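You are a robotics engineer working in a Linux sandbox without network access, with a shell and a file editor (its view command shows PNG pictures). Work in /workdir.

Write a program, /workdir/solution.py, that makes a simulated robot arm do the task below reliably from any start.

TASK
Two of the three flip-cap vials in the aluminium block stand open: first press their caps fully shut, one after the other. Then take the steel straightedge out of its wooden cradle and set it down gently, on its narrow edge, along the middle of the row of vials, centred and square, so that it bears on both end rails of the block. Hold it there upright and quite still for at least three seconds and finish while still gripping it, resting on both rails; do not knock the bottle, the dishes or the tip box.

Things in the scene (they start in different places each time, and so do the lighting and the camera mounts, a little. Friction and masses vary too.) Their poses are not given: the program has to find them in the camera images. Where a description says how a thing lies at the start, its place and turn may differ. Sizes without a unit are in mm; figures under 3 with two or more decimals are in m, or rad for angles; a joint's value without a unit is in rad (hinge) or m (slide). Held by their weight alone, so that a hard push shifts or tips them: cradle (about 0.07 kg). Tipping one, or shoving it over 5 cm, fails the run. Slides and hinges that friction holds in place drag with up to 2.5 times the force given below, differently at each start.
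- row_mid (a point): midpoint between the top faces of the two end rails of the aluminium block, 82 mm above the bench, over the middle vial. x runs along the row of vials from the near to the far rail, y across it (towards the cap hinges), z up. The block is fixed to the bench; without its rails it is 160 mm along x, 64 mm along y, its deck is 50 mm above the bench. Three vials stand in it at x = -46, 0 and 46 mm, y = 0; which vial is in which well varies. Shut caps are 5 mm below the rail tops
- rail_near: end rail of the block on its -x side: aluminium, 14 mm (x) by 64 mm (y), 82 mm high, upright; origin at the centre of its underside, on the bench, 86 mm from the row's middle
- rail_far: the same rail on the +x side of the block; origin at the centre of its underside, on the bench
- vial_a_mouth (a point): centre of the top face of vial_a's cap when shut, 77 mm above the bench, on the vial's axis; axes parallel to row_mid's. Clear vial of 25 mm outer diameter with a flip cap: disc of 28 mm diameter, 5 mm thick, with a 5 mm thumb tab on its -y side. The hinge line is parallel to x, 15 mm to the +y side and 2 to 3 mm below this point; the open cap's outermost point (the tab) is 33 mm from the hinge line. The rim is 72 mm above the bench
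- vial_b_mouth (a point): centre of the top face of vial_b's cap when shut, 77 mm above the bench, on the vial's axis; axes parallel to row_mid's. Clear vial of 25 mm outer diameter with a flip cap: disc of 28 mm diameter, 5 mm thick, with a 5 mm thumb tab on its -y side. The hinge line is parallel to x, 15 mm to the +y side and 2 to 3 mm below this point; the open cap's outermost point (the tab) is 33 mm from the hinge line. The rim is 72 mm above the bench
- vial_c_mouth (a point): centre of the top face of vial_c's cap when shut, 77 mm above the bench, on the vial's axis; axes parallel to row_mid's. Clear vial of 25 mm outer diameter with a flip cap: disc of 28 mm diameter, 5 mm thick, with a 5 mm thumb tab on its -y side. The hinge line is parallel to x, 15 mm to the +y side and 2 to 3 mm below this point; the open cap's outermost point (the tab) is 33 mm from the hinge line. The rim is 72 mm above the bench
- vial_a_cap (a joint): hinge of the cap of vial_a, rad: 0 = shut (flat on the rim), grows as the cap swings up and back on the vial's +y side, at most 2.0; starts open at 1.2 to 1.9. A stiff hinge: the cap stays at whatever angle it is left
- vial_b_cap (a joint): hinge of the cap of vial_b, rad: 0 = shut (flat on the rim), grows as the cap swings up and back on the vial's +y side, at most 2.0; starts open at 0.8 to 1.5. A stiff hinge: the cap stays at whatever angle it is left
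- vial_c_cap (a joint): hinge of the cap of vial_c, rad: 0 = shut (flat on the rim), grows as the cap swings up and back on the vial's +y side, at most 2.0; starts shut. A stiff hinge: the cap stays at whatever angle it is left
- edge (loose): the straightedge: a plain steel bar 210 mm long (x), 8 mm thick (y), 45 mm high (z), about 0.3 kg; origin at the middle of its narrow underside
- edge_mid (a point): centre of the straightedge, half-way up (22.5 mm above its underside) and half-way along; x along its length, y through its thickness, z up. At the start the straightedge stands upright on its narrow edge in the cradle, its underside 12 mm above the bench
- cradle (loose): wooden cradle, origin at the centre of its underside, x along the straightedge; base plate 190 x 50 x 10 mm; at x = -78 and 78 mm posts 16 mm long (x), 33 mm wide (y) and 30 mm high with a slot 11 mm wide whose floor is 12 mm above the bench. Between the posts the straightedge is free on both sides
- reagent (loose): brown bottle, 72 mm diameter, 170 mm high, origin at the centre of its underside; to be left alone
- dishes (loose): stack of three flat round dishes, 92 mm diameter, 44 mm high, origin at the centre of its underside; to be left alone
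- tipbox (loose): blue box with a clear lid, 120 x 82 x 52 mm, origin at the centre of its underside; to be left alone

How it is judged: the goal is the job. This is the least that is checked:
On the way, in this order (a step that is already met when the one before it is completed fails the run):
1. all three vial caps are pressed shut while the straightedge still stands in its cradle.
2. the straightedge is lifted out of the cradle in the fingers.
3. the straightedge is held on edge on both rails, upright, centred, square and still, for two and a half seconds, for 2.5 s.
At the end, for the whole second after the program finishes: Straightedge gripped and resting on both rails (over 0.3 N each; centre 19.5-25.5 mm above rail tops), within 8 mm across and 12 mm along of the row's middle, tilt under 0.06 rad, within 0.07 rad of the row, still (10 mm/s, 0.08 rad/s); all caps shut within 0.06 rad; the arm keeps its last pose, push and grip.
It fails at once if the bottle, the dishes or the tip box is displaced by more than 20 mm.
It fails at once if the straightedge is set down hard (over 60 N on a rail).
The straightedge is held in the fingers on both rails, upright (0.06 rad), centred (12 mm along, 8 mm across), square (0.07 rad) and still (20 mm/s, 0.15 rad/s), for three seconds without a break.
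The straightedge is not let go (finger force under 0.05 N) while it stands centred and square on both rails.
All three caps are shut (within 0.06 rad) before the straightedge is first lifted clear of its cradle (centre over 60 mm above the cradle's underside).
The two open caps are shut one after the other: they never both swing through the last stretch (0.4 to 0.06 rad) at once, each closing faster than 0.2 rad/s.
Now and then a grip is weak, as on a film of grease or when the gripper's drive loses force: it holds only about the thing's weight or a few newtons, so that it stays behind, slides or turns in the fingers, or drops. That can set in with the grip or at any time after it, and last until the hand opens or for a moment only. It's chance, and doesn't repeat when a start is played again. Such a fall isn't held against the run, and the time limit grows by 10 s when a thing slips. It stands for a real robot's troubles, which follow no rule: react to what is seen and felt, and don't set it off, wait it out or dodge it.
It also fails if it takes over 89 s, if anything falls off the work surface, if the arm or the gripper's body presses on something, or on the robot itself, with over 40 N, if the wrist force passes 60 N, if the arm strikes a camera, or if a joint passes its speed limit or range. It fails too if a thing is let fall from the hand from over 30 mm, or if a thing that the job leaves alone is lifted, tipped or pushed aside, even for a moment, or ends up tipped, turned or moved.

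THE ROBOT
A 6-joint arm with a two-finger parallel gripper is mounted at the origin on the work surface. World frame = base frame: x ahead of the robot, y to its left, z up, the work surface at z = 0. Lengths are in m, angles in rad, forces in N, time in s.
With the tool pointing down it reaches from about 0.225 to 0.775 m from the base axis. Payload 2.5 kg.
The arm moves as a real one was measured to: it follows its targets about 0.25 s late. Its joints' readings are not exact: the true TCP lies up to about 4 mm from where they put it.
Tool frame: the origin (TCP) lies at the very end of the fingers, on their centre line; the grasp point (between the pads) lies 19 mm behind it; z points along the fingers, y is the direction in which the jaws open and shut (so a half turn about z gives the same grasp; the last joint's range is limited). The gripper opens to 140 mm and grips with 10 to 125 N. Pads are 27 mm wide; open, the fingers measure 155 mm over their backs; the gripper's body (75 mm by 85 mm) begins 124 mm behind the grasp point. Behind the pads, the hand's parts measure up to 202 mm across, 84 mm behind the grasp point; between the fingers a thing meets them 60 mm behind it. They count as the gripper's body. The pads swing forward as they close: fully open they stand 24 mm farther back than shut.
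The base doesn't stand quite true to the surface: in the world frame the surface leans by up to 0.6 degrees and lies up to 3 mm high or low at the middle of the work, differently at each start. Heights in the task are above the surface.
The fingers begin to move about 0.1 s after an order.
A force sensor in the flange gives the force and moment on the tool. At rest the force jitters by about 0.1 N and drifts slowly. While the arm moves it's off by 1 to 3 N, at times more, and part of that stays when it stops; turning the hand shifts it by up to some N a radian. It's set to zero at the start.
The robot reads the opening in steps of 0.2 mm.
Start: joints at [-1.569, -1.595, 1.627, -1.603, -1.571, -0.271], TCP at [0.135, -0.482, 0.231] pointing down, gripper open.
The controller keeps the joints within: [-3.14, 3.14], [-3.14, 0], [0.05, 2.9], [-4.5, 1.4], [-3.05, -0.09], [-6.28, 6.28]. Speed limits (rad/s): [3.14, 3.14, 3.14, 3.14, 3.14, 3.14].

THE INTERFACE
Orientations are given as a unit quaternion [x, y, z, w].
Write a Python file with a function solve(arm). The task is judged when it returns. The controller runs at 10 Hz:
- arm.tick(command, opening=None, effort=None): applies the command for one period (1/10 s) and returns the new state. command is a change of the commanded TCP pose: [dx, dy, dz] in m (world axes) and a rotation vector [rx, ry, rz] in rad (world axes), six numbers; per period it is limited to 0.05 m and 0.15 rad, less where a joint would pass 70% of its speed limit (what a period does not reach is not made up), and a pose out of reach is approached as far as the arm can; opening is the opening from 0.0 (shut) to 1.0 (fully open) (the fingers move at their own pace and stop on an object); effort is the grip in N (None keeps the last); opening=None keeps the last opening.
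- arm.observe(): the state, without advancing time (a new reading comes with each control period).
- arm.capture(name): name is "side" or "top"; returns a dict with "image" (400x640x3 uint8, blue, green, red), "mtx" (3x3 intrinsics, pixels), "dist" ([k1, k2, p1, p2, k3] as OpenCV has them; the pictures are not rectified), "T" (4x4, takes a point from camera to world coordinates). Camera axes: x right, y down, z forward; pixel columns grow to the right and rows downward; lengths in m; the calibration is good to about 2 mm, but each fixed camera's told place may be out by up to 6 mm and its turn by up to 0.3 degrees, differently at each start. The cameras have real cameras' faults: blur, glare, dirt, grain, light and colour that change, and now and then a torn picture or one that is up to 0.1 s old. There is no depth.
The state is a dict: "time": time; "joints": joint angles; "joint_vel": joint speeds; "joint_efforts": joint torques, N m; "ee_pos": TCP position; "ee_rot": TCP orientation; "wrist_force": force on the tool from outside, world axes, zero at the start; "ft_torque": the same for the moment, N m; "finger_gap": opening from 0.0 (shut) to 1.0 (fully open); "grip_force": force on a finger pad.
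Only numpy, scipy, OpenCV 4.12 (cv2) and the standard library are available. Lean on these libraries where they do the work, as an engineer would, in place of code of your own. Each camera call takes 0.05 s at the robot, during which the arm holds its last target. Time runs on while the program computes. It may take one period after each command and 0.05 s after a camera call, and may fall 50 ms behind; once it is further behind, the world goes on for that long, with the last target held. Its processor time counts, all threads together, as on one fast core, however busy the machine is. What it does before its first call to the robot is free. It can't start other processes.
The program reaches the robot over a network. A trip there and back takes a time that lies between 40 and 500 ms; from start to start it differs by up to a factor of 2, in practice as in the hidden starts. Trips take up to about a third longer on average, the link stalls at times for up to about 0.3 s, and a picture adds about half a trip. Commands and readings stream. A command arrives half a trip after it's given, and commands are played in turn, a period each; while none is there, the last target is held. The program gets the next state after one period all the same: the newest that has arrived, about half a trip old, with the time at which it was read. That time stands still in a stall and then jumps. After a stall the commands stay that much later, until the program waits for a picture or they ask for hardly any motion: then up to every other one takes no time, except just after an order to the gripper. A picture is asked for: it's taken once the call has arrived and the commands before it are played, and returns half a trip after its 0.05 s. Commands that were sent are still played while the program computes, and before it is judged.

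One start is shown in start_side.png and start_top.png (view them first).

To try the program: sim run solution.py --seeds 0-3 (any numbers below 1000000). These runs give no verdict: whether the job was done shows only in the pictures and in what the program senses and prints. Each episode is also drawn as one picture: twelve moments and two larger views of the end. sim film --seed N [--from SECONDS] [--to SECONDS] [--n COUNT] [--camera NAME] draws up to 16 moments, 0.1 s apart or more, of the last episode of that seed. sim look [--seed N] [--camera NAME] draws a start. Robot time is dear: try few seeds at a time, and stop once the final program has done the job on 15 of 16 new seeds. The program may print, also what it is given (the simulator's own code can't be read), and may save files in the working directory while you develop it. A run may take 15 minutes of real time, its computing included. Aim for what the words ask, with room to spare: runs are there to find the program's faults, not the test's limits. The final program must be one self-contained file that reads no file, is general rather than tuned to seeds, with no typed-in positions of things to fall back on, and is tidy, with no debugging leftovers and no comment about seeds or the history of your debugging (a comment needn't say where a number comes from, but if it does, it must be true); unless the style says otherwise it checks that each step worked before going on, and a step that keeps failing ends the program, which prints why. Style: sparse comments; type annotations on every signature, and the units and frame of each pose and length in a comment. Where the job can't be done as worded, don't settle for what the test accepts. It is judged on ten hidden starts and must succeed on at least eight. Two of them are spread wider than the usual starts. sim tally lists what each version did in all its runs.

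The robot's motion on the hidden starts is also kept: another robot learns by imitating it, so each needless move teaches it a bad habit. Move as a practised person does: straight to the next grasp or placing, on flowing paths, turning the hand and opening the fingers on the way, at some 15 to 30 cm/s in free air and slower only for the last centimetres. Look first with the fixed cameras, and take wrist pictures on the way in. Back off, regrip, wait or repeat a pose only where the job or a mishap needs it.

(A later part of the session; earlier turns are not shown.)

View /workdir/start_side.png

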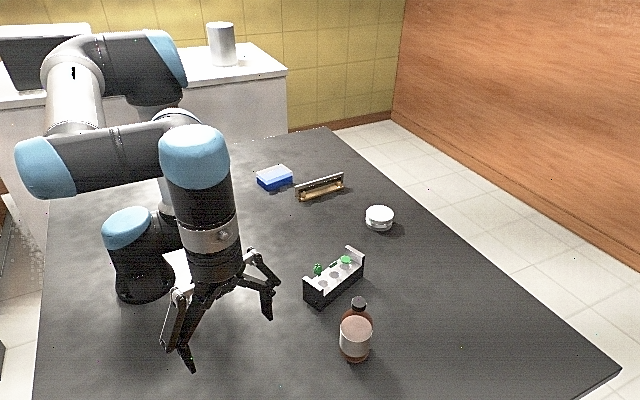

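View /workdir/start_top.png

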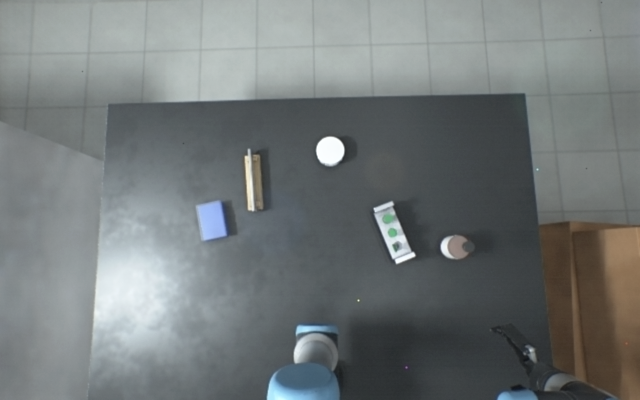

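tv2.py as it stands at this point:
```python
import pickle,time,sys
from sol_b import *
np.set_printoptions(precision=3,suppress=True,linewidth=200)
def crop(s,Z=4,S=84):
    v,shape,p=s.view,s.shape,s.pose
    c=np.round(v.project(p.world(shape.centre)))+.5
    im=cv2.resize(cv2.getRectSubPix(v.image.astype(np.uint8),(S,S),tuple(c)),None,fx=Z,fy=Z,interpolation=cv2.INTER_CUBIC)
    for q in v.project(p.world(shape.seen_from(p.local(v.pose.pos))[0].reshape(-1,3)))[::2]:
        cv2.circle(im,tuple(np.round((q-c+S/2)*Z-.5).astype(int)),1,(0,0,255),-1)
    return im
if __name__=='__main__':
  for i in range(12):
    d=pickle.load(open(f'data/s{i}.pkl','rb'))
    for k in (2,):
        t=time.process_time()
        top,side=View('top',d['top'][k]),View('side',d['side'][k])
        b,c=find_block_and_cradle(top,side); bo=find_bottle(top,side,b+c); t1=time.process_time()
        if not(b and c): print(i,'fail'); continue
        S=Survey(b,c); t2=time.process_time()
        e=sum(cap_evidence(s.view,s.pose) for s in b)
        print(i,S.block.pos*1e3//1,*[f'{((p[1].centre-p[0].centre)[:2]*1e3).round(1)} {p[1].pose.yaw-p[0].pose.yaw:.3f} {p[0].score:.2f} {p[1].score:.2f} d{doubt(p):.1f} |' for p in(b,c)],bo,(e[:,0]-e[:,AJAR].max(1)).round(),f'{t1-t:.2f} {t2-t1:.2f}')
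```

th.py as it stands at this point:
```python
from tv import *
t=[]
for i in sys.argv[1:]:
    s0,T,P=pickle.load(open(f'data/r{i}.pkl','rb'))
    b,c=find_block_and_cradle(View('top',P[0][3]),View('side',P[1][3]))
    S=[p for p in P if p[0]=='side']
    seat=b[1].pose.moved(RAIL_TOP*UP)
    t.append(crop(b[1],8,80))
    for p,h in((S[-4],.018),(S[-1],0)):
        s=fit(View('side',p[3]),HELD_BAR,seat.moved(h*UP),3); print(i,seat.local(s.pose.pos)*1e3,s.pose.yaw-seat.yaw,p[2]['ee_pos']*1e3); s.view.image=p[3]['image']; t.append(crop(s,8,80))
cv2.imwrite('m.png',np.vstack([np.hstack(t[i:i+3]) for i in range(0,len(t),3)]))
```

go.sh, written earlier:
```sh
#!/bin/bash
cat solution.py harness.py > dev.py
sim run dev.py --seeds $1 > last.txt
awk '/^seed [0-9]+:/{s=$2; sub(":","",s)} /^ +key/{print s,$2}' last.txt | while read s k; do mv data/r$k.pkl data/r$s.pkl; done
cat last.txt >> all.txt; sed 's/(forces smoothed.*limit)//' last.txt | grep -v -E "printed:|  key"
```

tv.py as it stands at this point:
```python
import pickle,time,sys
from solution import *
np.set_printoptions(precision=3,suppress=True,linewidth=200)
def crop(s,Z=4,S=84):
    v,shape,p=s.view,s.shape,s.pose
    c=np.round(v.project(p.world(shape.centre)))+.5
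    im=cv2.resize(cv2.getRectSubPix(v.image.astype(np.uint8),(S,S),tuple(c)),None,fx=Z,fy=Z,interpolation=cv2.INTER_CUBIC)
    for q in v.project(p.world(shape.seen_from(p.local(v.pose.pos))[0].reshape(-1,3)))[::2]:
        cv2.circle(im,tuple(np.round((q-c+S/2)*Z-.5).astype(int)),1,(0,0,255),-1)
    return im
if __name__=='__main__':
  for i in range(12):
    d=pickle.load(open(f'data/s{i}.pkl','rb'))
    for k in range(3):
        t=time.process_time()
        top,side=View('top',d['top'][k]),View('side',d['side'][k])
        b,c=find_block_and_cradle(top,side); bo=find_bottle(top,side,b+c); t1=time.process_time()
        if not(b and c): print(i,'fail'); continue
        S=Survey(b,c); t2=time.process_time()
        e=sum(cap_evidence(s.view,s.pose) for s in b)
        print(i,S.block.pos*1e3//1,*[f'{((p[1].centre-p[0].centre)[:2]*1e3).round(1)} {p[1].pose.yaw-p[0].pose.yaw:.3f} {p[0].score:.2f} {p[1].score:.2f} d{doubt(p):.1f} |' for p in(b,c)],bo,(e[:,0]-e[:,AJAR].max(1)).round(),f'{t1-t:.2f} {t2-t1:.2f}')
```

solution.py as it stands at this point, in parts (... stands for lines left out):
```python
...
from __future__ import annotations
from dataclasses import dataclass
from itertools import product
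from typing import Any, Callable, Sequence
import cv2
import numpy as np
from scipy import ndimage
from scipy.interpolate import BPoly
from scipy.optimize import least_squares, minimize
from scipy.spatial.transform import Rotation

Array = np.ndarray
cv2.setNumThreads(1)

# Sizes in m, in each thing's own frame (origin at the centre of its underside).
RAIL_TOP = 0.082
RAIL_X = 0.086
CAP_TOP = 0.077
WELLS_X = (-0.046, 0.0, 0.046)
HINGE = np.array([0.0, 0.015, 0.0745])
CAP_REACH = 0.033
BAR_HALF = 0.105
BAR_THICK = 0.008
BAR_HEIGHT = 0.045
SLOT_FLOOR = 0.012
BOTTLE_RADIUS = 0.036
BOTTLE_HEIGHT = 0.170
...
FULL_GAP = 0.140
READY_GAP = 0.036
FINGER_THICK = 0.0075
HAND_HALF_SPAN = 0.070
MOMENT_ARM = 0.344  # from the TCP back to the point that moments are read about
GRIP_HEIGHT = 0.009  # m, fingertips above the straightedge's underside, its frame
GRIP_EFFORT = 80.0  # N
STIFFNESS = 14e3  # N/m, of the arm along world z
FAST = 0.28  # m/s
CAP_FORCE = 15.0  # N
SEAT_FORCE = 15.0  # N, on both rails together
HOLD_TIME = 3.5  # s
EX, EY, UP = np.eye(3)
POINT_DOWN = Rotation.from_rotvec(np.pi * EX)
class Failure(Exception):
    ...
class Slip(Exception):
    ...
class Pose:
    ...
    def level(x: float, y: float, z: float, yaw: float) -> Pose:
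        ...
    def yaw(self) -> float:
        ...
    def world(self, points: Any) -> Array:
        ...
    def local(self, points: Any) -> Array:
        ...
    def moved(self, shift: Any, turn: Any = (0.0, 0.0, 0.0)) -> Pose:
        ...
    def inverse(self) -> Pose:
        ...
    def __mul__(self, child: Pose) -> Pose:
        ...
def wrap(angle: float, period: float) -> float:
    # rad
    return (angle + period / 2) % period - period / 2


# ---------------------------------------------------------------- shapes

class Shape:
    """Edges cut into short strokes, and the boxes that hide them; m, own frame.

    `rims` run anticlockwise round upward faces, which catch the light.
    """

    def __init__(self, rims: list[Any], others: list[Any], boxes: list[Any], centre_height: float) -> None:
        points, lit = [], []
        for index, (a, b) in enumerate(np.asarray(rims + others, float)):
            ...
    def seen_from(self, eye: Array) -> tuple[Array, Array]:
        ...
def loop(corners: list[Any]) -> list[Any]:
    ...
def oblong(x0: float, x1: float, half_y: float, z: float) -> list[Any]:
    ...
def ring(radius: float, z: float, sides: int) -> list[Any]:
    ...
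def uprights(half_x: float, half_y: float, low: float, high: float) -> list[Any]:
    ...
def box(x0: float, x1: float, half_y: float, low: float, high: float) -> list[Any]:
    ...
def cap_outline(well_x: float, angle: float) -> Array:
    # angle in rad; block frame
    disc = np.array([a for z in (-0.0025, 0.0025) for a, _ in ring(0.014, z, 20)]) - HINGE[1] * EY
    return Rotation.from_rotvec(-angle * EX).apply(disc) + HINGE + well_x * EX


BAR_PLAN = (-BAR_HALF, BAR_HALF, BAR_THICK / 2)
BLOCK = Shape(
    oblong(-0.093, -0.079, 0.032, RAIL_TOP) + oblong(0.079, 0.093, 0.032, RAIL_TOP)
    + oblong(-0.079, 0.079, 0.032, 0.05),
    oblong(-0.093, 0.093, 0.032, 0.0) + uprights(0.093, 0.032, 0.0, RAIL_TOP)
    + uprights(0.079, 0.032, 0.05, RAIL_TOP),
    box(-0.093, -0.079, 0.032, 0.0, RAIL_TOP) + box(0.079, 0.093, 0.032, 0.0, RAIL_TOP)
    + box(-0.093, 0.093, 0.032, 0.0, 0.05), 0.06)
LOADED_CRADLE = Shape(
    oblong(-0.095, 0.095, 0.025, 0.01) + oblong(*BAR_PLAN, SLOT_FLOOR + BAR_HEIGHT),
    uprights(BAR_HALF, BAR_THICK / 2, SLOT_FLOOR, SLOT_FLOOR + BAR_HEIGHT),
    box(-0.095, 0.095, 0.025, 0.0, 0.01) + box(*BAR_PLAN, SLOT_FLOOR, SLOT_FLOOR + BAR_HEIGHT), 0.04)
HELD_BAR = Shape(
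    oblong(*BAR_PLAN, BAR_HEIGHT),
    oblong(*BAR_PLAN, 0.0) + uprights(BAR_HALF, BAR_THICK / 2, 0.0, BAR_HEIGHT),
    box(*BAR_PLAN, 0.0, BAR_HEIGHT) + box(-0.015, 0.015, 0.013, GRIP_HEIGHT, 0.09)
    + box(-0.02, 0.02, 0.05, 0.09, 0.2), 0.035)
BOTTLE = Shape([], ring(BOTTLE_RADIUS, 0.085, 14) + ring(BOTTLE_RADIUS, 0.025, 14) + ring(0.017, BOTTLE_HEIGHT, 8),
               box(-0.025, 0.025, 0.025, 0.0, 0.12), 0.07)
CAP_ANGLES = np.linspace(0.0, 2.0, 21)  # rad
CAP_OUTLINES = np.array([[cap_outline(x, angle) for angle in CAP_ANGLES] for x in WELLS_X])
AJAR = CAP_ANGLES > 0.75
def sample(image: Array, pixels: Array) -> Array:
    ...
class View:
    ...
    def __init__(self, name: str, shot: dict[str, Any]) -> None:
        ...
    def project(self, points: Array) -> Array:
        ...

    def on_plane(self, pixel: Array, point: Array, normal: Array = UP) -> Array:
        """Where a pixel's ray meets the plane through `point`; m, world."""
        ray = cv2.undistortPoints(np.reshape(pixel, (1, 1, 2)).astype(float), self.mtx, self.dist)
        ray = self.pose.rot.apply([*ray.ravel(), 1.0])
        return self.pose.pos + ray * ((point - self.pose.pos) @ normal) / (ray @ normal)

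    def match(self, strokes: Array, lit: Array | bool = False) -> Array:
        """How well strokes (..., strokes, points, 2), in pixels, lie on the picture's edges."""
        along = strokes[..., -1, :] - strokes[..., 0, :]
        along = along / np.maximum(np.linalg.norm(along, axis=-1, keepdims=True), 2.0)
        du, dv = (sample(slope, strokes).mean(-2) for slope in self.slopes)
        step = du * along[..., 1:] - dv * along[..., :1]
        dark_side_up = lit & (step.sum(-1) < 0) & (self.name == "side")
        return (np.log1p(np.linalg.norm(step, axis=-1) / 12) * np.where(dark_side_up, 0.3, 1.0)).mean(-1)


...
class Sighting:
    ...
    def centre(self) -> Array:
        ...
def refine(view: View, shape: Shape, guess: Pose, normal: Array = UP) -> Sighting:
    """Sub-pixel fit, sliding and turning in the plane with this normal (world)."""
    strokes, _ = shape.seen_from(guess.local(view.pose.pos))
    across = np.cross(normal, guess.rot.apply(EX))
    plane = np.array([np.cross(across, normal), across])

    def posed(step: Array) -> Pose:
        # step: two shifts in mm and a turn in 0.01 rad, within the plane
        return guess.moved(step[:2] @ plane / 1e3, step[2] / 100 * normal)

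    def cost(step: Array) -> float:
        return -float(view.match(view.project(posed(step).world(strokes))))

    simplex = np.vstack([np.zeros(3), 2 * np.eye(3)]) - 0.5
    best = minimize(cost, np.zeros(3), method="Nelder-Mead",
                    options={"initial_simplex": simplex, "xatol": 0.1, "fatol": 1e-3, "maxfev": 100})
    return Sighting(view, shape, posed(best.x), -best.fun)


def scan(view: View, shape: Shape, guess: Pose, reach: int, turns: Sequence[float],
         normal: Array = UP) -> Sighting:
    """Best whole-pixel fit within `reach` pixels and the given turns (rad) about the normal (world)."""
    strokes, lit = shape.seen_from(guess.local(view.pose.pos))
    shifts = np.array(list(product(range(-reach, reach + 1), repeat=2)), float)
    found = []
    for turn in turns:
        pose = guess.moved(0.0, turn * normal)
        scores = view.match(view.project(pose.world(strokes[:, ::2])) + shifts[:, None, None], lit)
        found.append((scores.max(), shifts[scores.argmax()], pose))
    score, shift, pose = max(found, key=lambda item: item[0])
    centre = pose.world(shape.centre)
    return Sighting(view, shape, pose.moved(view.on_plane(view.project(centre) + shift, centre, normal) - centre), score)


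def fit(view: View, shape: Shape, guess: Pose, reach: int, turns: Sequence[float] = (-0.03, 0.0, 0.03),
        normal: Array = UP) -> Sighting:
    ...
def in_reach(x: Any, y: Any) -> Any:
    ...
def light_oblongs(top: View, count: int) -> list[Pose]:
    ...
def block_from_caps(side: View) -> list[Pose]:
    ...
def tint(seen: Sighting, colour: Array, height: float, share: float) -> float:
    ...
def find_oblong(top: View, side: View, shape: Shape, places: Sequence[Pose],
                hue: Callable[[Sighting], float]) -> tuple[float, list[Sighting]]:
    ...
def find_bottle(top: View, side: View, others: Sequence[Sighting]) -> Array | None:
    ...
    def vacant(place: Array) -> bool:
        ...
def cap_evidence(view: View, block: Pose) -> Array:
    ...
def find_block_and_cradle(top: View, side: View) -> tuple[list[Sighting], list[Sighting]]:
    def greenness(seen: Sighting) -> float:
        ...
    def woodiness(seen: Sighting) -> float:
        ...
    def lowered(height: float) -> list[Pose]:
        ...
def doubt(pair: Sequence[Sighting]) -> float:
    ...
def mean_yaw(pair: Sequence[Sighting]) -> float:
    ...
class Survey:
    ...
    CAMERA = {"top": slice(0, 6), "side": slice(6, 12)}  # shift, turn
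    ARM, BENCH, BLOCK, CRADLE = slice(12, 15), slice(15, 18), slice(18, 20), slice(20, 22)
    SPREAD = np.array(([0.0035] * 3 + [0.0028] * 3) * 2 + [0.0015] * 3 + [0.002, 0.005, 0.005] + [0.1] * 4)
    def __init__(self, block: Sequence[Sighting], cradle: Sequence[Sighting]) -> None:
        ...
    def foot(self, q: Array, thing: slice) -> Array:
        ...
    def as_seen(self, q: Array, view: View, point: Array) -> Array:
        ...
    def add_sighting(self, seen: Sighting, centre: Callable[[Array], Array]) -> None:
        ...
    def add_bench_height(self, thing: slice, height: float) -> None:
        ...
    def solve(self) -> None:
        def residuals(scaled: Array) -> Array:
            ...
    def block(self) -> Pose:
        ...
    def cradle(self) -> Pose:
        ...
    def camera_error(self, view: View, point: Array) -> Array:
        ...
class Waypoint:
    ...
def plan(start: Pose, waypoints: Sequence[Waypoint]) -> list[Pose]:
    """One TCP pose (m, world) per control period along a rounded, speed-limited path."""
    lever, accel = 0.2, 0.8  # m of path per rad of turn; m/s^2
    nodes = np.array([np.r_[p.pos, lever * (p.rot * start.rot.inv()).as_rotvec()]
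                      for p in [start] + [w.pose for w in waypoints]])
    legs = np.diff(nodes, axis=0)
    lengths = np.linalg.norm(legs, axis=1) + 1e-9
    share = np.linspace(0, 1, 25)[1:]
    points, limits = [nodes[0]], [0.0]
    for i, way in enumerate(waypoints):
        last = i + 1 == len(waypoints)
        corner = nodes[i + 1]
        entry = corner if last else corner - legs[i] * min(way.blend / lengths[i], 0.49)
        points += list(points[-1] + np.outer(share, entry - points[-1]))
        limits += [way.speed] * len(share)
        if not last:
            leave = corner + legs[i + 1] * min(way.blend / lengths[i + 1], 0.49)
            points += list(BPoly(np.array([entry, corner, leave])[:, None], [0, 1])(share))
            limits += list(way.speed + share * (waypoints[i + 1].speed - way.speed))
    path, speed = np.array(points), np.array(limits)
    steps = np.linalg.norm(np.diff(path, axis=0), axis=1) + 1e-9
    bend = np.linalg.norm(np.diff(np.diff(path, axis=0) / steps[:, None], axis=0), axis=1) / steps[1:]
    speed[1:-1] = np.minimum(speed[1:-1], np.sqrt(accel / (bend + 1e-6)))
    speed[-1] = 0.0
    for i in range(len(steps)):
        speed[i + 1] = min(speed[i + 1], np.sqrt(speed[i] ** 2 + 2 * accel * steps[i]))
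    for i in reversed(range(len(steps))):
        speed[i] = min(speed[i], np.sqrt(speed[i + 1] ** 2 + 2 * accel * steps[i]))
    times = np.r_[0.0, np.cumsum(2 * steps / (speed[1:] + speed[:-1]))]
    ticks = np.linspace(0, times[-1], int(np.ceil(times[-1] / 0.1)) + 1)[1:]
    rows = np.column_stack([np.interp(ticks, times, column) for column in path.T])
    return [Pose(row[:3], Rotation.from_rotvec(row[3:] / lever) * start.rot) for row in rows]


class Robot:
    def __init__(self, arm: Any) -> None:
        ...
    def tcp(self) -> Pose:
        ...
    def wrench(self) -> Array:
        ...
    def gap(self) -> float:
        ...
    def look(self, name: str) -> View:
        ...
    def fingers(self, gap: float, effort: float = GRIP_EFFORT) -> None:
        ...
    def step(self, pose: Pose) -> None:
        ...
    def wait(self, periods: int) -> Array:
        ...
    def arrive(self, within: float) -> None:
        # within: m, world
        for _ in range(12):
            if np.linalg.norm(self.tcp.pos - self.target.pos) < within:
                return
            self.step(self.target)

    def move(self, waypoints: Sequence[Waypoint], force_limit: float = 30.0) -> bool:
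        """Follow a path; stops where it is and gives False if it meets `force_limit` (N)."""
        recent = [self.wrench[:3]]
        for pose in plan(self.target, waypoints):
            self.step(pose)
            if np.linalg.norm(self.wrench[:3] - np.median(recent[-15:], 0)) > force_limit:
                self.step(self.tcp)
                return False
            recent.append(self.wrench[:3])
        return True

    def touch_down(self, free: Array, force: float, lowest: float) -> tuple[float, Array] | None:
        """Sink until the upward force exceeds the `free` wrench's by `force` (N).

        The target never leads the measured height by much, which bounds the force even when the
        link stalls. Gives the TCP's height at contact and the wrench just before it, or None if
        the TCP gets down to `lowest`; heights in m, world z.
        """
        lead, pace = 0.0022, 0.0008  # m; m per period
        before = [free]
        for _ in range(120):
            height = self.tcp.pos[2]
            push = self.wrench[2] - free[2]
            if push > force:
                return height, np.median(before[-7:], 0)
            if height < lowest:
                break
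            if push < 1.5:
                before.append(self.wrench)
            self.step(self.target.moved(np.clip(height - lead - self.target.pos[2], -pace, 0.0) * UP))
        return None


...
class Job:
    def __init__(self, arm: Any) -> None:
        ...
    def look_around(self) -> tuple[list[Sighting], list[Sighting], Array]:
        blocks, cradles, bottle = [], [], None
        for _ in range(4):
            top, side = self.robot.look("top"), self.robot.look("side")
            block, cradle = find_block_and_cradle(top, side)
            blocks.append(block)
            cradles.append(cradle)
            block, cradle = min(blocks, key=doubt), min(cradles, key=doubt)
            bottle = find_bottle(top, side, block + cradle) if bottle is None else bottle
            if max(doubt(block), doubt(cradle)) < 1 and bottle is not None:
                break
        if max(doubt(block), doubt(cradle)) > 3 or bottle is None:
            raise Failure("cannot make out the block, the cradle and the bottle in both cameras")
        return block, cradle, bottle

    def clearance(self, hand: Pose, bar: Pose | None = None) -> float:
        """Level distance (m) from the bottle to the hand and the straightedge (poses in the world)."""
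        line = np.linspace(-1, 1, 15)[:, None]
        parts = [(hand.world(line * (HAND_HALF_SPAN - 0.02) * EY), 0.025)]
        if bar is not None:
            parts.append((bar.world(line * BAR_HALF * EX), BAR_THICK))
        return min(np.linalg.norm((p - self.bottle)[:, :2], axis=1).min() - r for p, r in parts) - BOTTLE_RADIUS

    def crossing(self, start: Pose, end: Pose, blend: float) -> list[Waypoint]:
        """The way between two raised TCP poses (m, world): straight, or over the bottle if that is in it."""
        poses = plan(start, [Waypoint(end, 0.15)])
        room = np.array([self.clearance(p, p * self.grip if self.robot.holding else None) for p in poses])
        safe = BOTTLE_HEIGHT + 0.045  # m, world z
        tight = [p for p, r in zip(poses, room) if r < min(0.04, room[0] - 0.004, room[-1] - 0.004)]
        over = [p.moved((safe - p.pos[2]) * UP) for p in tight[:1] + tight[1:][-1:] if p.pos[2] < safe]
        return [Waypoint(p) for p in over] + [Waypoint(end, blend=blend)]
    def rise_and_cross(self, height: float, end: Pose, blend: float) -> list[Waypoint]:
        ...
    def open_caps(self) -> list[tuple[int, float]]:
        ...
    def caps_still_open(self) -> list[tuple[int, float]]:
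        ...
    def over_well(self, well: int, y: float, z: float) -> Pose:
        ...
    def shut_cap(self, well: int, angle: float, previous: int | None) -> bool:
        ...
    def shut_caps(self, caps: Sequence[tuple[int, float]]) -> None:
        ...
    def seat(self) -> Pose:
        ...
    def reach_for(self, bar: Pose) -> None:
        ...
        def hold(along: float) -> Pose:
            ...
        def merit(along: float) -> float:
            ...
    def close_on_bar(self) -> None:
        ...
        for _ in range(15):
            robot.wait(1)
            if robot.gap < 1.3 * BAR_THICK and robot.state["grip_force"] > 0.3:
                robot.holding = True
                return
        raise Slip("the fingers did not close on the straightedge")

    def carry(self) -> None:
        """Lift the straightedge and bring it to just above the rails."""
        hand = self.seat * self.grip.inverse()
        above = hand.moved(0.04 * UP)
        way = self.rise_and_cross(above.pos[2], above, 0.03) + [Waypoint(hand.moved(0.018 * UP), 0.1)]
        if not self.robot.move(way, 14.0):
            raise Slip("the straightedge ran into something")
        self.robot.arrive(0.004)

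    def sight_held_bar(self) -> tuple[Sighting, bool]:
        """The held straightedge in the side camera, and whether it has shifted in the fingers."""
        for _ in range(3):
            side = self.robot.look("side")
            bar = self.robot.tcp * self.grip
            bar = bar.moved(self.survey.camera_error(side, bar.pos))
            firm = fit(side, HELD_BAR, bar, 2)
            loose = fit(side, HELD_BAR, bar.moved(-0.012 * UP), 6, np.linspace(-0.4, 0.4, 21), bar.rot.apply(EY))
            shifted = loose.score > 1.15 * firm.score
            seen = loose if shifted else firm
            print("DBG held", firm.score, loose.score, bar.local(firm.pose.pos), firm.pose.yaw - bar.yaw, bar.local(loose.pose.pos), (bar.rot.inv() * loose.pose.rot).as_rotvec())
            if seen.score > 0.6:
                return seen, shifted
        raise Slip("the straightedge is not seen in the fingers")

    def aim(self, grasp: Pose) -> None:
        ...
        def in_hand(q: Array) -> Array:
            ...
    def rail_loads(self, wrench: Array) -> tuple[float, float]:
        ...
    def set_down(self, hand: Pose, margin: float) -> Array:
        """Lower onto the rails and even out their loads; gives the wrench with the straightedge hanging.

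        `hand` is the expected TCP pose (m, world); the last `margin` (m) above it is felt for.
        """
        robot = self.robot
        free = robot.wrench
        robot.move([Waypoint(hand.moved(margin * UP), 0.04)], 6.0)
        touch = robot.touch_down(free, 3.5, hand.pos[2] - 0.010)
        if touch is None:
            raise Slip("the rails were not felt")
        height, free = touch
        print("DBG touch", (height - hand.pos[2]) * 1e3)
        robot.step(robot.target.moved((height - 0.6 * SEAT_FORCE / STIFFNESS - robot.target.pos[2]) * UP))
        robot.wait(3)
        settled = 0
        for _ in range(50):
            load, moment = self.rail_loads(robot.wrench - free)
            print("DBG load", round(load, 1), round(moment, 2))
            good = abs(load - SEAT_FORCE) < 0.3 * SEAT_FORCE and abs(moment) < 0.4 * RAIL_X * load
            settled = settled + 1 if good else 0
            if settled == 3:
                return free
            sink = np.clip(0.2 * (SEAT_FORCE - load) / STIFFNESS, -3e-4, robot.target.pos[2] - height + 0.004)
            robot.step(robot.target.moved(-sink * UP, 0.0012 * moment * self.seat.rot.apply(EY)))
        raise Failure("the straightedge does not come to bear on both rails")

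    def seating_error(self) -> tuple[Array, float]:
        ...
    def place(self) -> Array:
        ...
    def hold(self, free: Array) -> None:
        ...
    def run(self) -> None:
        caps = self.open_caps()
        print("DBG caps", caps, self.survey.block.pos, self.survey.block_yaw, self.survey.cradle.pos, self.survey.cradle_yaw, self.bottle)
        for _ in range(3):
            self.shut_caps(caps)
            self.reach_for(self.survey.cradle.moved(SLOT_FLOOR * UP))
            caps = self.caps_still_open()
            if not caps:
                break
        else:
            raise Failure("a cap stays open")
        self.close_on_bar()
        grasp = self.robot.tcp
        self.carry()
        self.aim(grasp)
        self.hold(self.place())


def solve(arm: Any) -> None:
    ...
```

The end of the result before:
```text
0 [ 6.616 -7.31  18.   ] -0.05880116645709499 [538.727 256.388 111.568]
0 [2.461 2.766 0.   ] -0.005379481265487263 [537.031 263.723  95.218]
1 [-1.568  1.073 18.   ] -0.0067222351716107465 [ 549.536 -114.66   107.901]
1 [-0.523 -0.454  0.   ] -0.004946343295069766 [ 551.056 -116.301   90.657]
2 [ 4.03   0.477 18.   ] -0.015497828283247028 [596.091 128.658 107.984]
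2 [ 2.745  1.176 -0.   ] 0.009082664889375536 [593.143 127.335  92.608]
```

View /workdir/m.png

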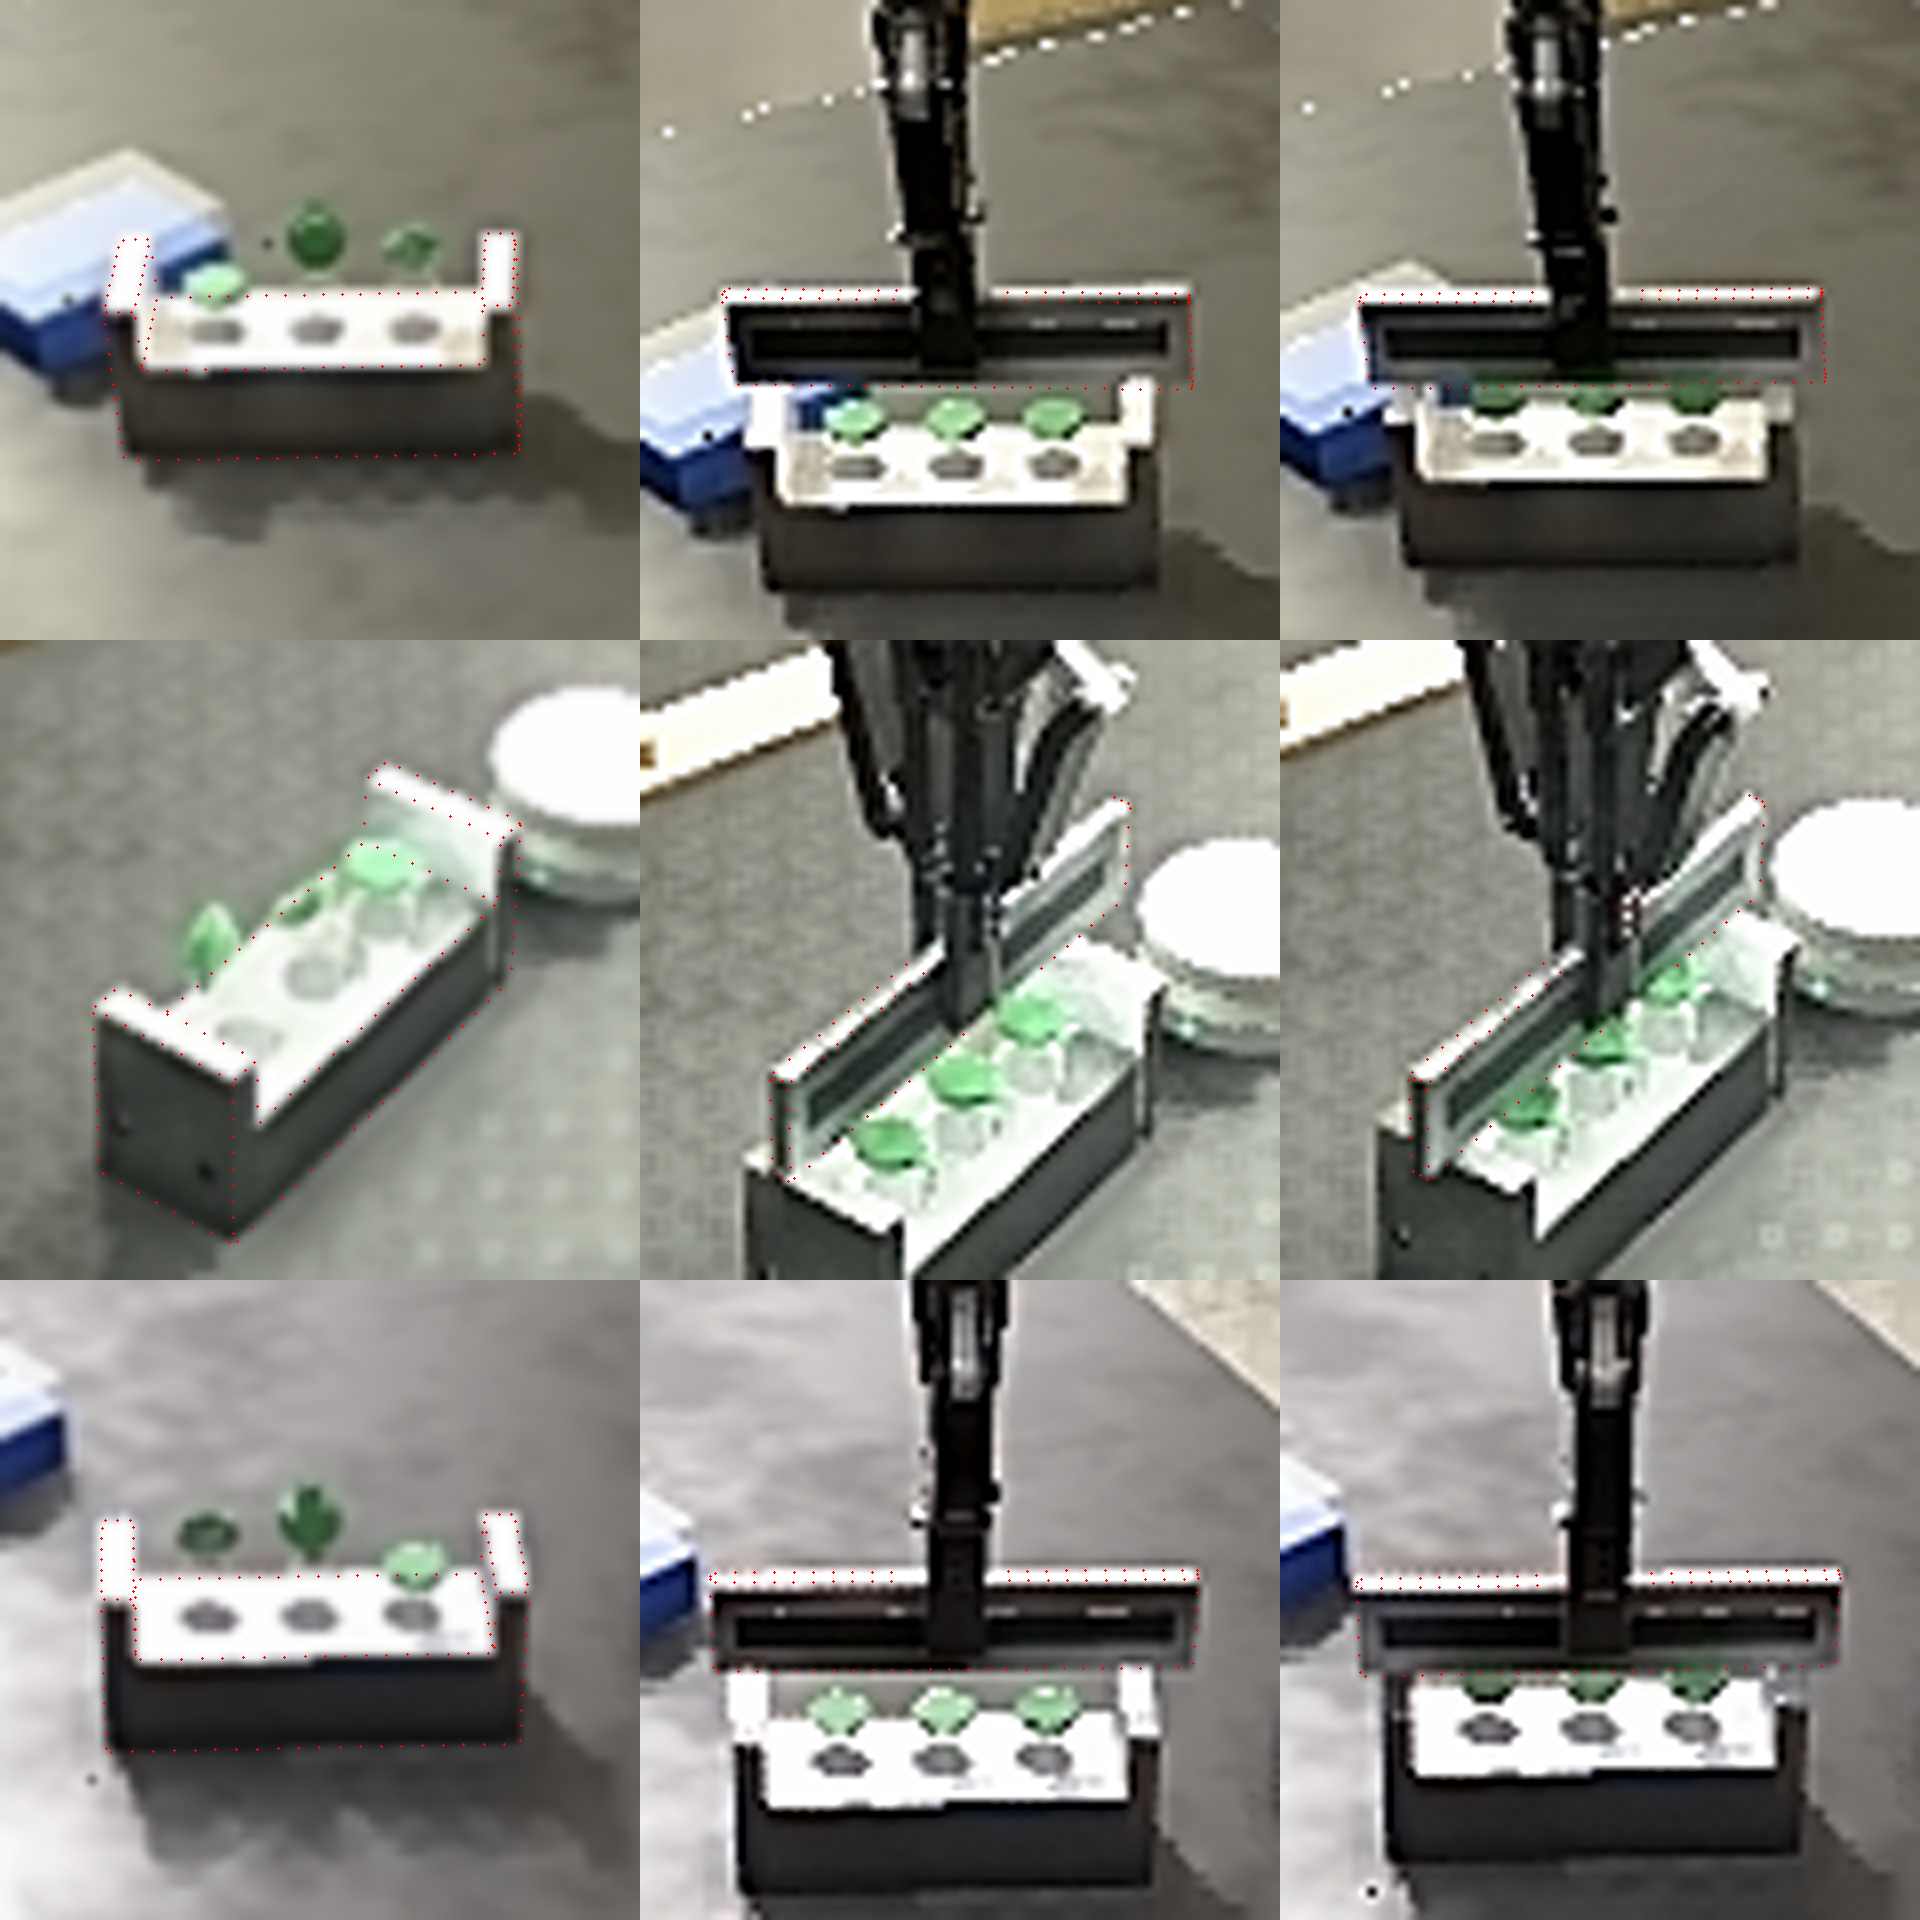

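```bash
cd /workdir; cat > ed.py <<'E'
def edit(pairs,f='solution.py'):
    s=open(f).read()
    for a,b in pairs:
        if isinstance(a,tuple):
            i=s.index(a[0]); j=s.index(a[1],i); s=s[:i]+b+s[j:]
        else:
            assert s.count(a)==1,(s.count(a),a); s=s.replace(a,b)
    open(f,'w').write(s)
E
python3 - <<'E'
from ed import edit
edit([("strokes, _ = shape","strokes, lit = shape"),("posed(step).world(strokes))))","posed(step).world(strokes)), lit))"),("lit: Array | bool = False","lit: Array"),
("np.where(dark_side_up, 0.3, 1.0)","~reversed_step"),("dark_side_up = ","reversed_step = "),
("`rims` run anticlockwise round upward faces, which catch the light.","`rims` have the lighter surface on their left, as round an upward face."),
("def box(",'''def stripe(base: float) -> list[Any]:
    """The dark band on both faces of a straightedge whose underside is at z = base."""
    corners = [(-0.095, 0.0135), (0.095, 0.0135), (0.095, 0.0315), (-0.095, 0.0315)]
    return [edge for face in (-1, 1) for edge in loop([(face * x, face * BAR_THICK / 2, base + z) for x, z in corners])]


def box('''),
("    oblong(*BAR_PLAN, BAR_HEIGHT),\n","    oblong(*BAR_PLAN, BAR_HEIGHT) + stripe(0.0),\n"),
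("0.6 * SEAT_FORCE / STIFFNESS","0.9 * SEAT_FORCE / STIFFNESS"),
('            print("DBG load", round(load, 1), round(moment, 2))\n','            print("DBG", round(load, 1), round(moment, 2), end=";")\n'),
(("    def carry(","    def sight_held"),'''    def carry(self) -> bool:
        """Bring the straightedge to just above the rails; False if the grip gives way as the lift begins."""
        robot = self.robot
        grasp, hand = robot.target, self.seat * self.grip.inverse()
        above = hand.moved(0.035 * UP)
        way = self.rise_and_cross(above.pos[2], above, 0.03) + [Waypoint(hand.moved(0.018 * UP), 0.1)]

        def gives_way() -> bool:
            return 0.0005 < robot.tcp.pos[2] - grasp.pos[2] < 0.012 and robot.state["grip_force"] < 0.3 * GRIP_EFFORT

        if robot.move(way, 14.0, gives_way):
            robot.arrive(0.004)
            return True
        if np.linalg.norm(robot.target.pos - grasp.pos) > 0.03:
            raise Slip("the straightedge ran into something")
        robot.move([Waypoint(grasp, 0.03)], 10.0)
        robot.wait(3)
        robot.release()
        robot.move([Waypoint(grasp, 0.05)])
        return False

'''),
(("    def move(self","    def touch_down"),'''    def move(self, waypoints: Sequence[Waypoint], force_limit: float = 30.0,
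             abort: Callable[[], bool] | None = None) -> bool:
        """Follow a path; stops where it is and gives False on `abort` or on meeting `force_limit` (N)."""
        recent = [self.wrench[:3]]
        for pose in plan(self.target, waypoints):
            self.step(pose)
            if np.linalg.norm(self.wrench[:3] - np.median(recent[-15:], 0)) > force_limit or (abort and abort()):
                self.halt()
                return False
            recent.append(self.wrench[:3])
        return True

    def halt(self) -> None:
        """Pull the target back to where the arm is."""
        back = self.tcp.pos - self.target.pos  # m, world
        periods = int(np.linalg.norm(back) / 0.04) + 1
        for _ in range(periods):
            self.step(self.target.moved(back / periods))

    def release(self) -> None:
        self.holding = False
        self.fingers(READY_GAP)
        for _ in range(15):
            self.wait(1)
            if self.gap > 0.9 * READY_GAP:
                return

'''),
("    share = np.linspace(0, 1, 25)[1:]\n","    if lengths.sum() < 1e-4:\n        return [waypoints[-1].pose]\n    share = np.linspace(0, 1, 25)[1:]\n"),
(("        self.close_on_bar()\n        grasp","\n\ndef solve"),'''        for _ in range(4):
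            try:
                if not self.robot.holding:
                    self.close_on_bar()
                    grasp = self.robot.tcp
                if not self.carry():
                    print("the grip gave way: gripping again")
                    continue
                self.aim(grasp)
                self.hold(self.place())
                return
            except Slip as mishap:
                print(mishap)
                self.recover()
        raise Failure("the straightedge keeps slipping")

    def recover(self) -> None:
        robot = self.robot
        robot.holding = False
        robot.halt()
        robot.release()
        robot.wait(3)
        before = self.cradle_seen[1]
        seen = fit(robot.look("side"), LOADED_CRADLE, before.pose, 4)
        print("DBG recover", seen.score, before.score, seen.pose.pos - before.pose.pos)
        if seen.score < 0.7 * before.score:
            raise Failure("not in cradle")
        self.reach_for(self.survey.cradle.moved(SLOT_FLOOR * UP + seen.pose.pos - before.pose.pos))
'''),
])
edit([("    finally:\n","""    finally:
        L.capture('top'); L.capture('side')
        g=[(round(t[3]['time'],1),round(t[3]['finger_gap']*140,1),round(t[3]['grip_force'])) for t in L.ticks]
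        h=[x for x in g if 3<x[1]<10 and x[2]>0]
        print('grip from',h[:1],'weak',[x for x in h[1:] if x[2]<50][:12])
""")],'harness.py')
E
sed 's/for k in range(3)/for k in (2,)/' tv.py > tv2.py; python3 tv2.py; python3 th.py 0 1 2; sed -i 's/^cv2.setNumThreads(1)/&\nnp.set_printoptions(precision=4, suppress=True, legacy="1.25")  # DBG/' solution.py; ./go.sh 4-11 | sed -E 's/([0-9]\.[0-9]{4})[0-9]+/\1/g'
```

```text
0 [539. 257.  -1.] [-6.1 -3.5] -0.004 1.30 1.70 d0.8 | [-4.1 -4.4] -0.000 1.92 2.10 d0.5 | [ 0.423 -0.417  0.   ] [ 34. -78. -31.] 0.77 0.03
1 [ 549. -116.   -1.] [ -0.5 -11.2] 0.001 1.60 1.65 d0.6 | [ -0.6 -16. ] 0.001 1.66 2.00 d0.7 | [ 0.448 -0.437  0.   ] [-60. -16.  23.] 0.70 0.03
2 [596. 128.   0.] [4.5 3.7] -0.000 1.56 1.99 d0.6 | [4.4 0.2] -0.005 1.41 2.05 d0.7 | [ 0.427 -0.401  0.   ] [-28. -79.  31.] 0.73 0.02
3 [ 517. -119.    0.] [ 2.3 -1.7] 0.002 1.72 1.96 d0.6 | [ 1.7 -5.4] 0.025 1.53 1.79 d0.7 | [ 0.415 -0.45   0.   ] [-71.  32. -24.] 0.47 0.02
4 [638.  66.  -1.] [ 3.  -3.1] 0.002 1.70 1.81 d0.6 | [ 6.3 -3.1] 0.002 1.48 1.98 d0.7 | [ 0.402 -0.419  0.   ] [ 29. -55. -27.] 0.45 0.02
5 [ 602. -180.   -1.] [-4.3 -2.1] 0.002 1.67 1.33 d0.8 | [-1.6  1.3] 0.008 1.47 1.41 d0.7 | [ 0.431 -0.418  0.   ] [-52.  -5. -54.] 0.41 0.02
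6 [497. 237.   0.] [4.4 9.3] -0.017 1.51 1.59 d0.7 | [4.1 9.5] -0.010 1.62 1.66 d0.6 | [ 0.35  -0.401  0.   ] [-19. -70.  29.] 0.77 0.03
7 [547. -67.   0.] [-4.6  6.1] 0.002 1.74 1.76 d0.6 | [-2.7  6.1] 0.015 1.61 1.90 d0.6 | [ 0.407 -0.376  0.   ] [-69.  24. -25.] 0.66 0.03
8 [519. 198.  -1.] [ -1.4 -10.4] -0.011 1.64 1.47 d0.7 | [-0.4 -5.7] -0.003 1.60 1.63 d0.6 | [ 0.378 -0.433  0.   ] [ -8. -72.  29.] 0.66 0.03
9 [ 513. -230.   -1.] [-12.    0.8] 0.000 1.55 1.71 d0.6 | [-13.2  -1.7] 0.010 1.42 1.70 d0.7 | [ 0.459 -0.459  0.   ] [-29. -57.  31.] 0.72 0.03
10 [551. 198.   0.] [3.3 9. ] 0.007 1.54 1.97 d0.6 | [5.  5.8] -0.002 1.88 2.05 d0.5 | [ 0.38  -0.404  0.   ] [ 29. -52. -43.] 0.52 0.02
11 [523. 220.  -1.] [ 2.8 -2.1] 0.052 0.90 1.06 d1.5 | [7.5 3.7] 0.008 1.32 1.97 d0.8 | [ 0.371 -0.451  0.   ] [ 16. -25. -53.] 0.74 0.02
0 [ 6.853 -4.288 18.   ] -0.012518306431473392 [538.727 256.388 111.568]
0 [1.904 4.155 0.   ] -0.03250354195535138 [537.031 263.723  95.218]
1 [-1.659  1.249 18.   ] -0.005337801552857291 [ 549.536 -114.66   107.901]
1 [-0.362 -0.218  0.   ] -0.0038493659377640266 [ 551.056 -116.301   90.657]
2 [ 4.272 -0.96  18.   ] -0.009935646500946249 [596.091 128.658 107.984]
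2 [ 2.849  0.184 -0.   ] 0.007695771809435814 [593.143 127.335  92.608]
seed 4: ran (26.09 s, 0.57 s of it while the program computed)
  peaks : {'wrist_N': 25.55, 'joint_speed': 0.21}
    DBG caps [(1, 1.5), (2, 0.8)] [ 0.6384  0.0671 -0.0003] -0.4256 [ 0.5288 -0.2594  0.0002] -0.6989 [ 0.4024 -0.4189  0.    ]
    cap in well 1 pressed home at z = 77.7 mm
    cap in well 2 pressed home at z = 77.5 mm
    DBG held 1.4324 1.4364 [ 0.0025 -0.0007  0.    ] -0.0194 [ 0.0017  0.     -0.0004] [0.     0.0118 0.    ]
    DBG touch -1.1946
    DBG 13.0 -0.05;DBG 12.9 -0.05;DBG 12.4 -0.14;seated 1.3 mm along, -2.4 mm across, turned -0.020 rad
    held with 6.1 N on the near rail and 7.1 N on the far rail
    grip from [(14.7, 5.5, 80)] weak []
seed 5: ran (27.98 s, 0.66 s of it while the program computed)
  peaks : {'wrist_N': 27.46, 'joint_speed': 0.17}
    DBG caps [(2, 1.3), (0, 1.3)] [ 0.6023 -0.1795 -0.0007] -0.2090 [0.5116 0.0737 0.0003] -0.2756 [ 0.4306 -0.4181  0.    ]
    cap in well 2 pressed home at z = 72.9 mm
    cap in well 0 pressed home at z = 73.3 mm
    DBG held 1.4318 1.4415 [ 0.0008 -0.0006  0.    ] -0.0315 [ 0.0006 -0.      0.0003] [-0.      0.0184 -0.    ]
    DBG touch -0.8476
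    DBG 14.3 -0.02;DBG 13.0 0.06;DBG 12.4 0.18;seated 0.9 mm along, -1.2 mm across, turned -0.002 rad
    held with 6.4 N on the near rail and 5.7 N on the far rail
    grip from [(16.0, 5.5, 79)] weak []
seed 6: ran (25.87 s, 0.57 s of it while the program computed)
  peaks : {'wrist_N': 31.86, 'joint_speed': 0.28}
    DBG caps [(0, 0.8), (1, 2.0)] [0.4976 0.2378 0.0004] -0.1224 [ 0.6619 -0.0705  0.0008] -0.3553 [ 0.3496 -0.4015  0.    ]
    cap in well 0 pressed home at z = 79.2 mm
    cap in well 1 pressed home at z = 78.8 mm
    DBG held 1.2816 1.2889 [-0.0018  0.0015 -0.    ] -0.0251 [-0.0027  0.      0.001 ] [0.     0.0149 0.    ]
    DBG touch 2.0298
    DBG 16.0 0.28;DBG 15.1 0.24;DBG 14.1 0.33;seated 3.4 mm along, 2.8 mm across, turned -0.000 rad
    held with 8.4 N on the near rail and 5.3 N on the far rail
    grip from [(14.6, 5.2, 80)] weak []
seed 7: ran (26.49 s, 0.6 s of it while the program computed)
  peaks : {'wrist_N': 29.61, 'joint_speed': 0.21}
    DBG caps [(0, 1.7000), (2, 0.9)] [ 0.5475 -0.0668  0.0002] -0.2696 [0.6221 0.0996 0.0002] 0.1836 [ 0.4071 -0.3757  0.    ]
    cap in well 0 pressed home at z = 76.3 mm
    cap in well 2 pressed home at z = 76.5 mm
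    the grip gave way: gripping again
    DBG held 1.6346 1.6335 [ 0.0003  0.0031 -0.    ] 0.0009 [-0.0002 -0.      0.0022] [-0.     -0.0002 -0.    ]
    DBG touch -1.4205
    DBG 16.6 0.22;DBG 15.8 0.24;DBG 15.5 0.3;seated 0.5 mm along, -3.4 mm across, turned -0.005 rad
    held with 8.7 N on the near rail and 5.8 N on the far rail
    grip from [(13.7, 5.5, 80)] weak [(13.9, 7.0, 32), (14.0, 7.8, 7), (14.2, 7.8, 6), (14.2, 7.8, 5), (14.3, 7.8, 6), (14.4, 7.8, 7), (14.6, 7.8, 8), (14.7, 7.8, 8), (14.7, 7.8, 7)]
seed 8: ran (30.16 s, 0.35 s of it while the program computed)
  peaks : {'wrist_N': 32.07, 'joint_speed': 0.25}
    DBG caps [(1, 2.0), (0, 0.8)] [ 0.5197  0.1988 -0.0007] 0.2793 [ 0.532  -0.1955  0.0001] -0.3558 [ 0.3778 -0.4331  0.    ]
    cap in well 1 pressed home at z = 75.1 mm
    cap in well 0 pressed home at z = 75.4 mm
    the grip gave way: gripping again
    DBG held 1.3852 1.3938 [ 0.002  -0.0047  0.    ] -0.0096 [ 0.0045 -0.     -0.0036] [0.     0.0089 0.    ]
    DBG touch 0.6956
    DBG 17.1 0.0;DBG 15.6 -0.02;DBG 15.0 -0.1;seated 1.2 mm along, -0.6 mm across, turned -0.007 rad
    held with 6.8 N on the near rail and 6.9 N on the far rail
    grip from [(16.0, 5.4, 79)] weak [(16.3, 7.4, 19), (16.4, 7.4, 18), (16.5, 7.4, 15), (16.6, 7.4, 13), (16.7, 7.2, 19), (16.8, 7.2, 21), (16.9, 7.2, 23), (17.0, 7.2, 24)]
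seed 9: ran (24.83 s, 0.62 s of it while the program computed)
  peaks : {'wrist_N': 27.03, 'joint_speed': 0.17}
    DBG caps [(0, 1.0), (1, 1.3)] [ 0.5132 -0.2298  0.0001] 0.2779 [ 0.5057  0.1941 -0.0005] 0.5701 [ 0.4591 -0.4591  0.    ]
    cap in well 0 pressed home at z = 76.2 mm
    cap in well 1 pressed home at z = 75.9 mm
    DBG held 1.6872 1.7141 [-0.0009  0.0026 -0.    ] -0.0035 [-0.0038 -0.      0.0035] [-0.      0.0108  0.    ]
    DBG touch 1.2058
    DBG 14.5 0.16;DBG 13.6 0.21;DBG 13.4 0.18;seated 1.8 mm along, -0.3 mm across, turned -0.008 rad
    held with 7.8 N on the near rail and 5.6 N on the far rail
    grip from [(13.5, 5.4, 80)] weak []
seed 10: ran (28.34 s, 0.48 s of it while the program computed)
  peaks : {'wrist_N': 25.53, 'joint_speed': 0.3}
    DBG caps [(1, 1.5), (2, 1.3)] [0.5516 0.1987 0.0004] -0.3608 [ 0.5449 -0.2038  0.0004] 0.3737 [ 0.3797 -0.4042  0.    ]
    cap in well 1 pressed home at z = 77.9 mm
    cap in well 2 pressed home at z = 77.4 mm
    DBG held 1.2249 1.2242 [-0.0003  0.002   0.    ] -0.0153 [-0.0006  0.      0.0011] [ 0.      0.0079 -0.    ]
    DBG touch 1.9573
    DBG 14.4 0.2;DBG 14.4 0.21;DBG 14.0 0.27;seated 1.3 mm along, 4.0 mm across, turned -0.025 rad
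    DBG touch 0.0838
    DBG 15.6 0.35;DBG 15.0 0.26;DBG 14.0 0.28;seated -0.2 mm along, -0.2 mm across, turned 0.001 rad
    held with 8.2 N on the near rail and 5.7 N on the far rail
    grip from [(14.8, 6.3, 51)] weak []
seed 11: ran (30.67 s, 2.7 s of it while the program computed)
  peaks : {'wrist_N': 28.21, 'joint_speed': 0.25}
    DBG caps [(1, 1.0), (2, 1.6)] [ 0.5238  0.2203 -0.0003] -0.4433 [ 0.6338 -0.107   0.0009] -0.3835 [ 0.3705 -0.4507  0.    ]
    cap in well 1 pressed home at z = 71.8 mm
    cap in well 2 pressed home at z = 72.1 mm
    DBG held 1.1463 1.1862 [ 0.0018 -0.0048 -0.    ] 0.0410 [ 0.0008  0.     -0.0028] [ 0.     -0.0256 -0.    ]
    DBG touch 0.0099
    DBG 15.1 -0.03;DBG 13.6 -0.07;DBG 12.6 -0.11;seated -0.1 mm along, 0.7 mm across, turned -0.010 rad
    held with 6.4 N on the near rail and 6.3 N on the far rail
    grip from [(19.0, 5.4, 80)] weak []
seed 4 drawn, picture: /workdir/pics/film_25_4.png
seed 5 drawn, picture: /workdir/pics/film_25_5.png
seed 6 drawn, picture: /workdir/pics/film_25_6.png
seed 7 drawn, picture: /workdir/pics/film_25_7.png
seed 8 drawn, picture: /workdir/pics/film_25_8.png
seed 9 drawn, picture: /workdir/pics/film_25_9.png
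seed 10 drawn, picture: /workdir/pics/film_25_10.png
seed 11 drawn, picture: /workdir/pics/film_25_11.png
8 run
```

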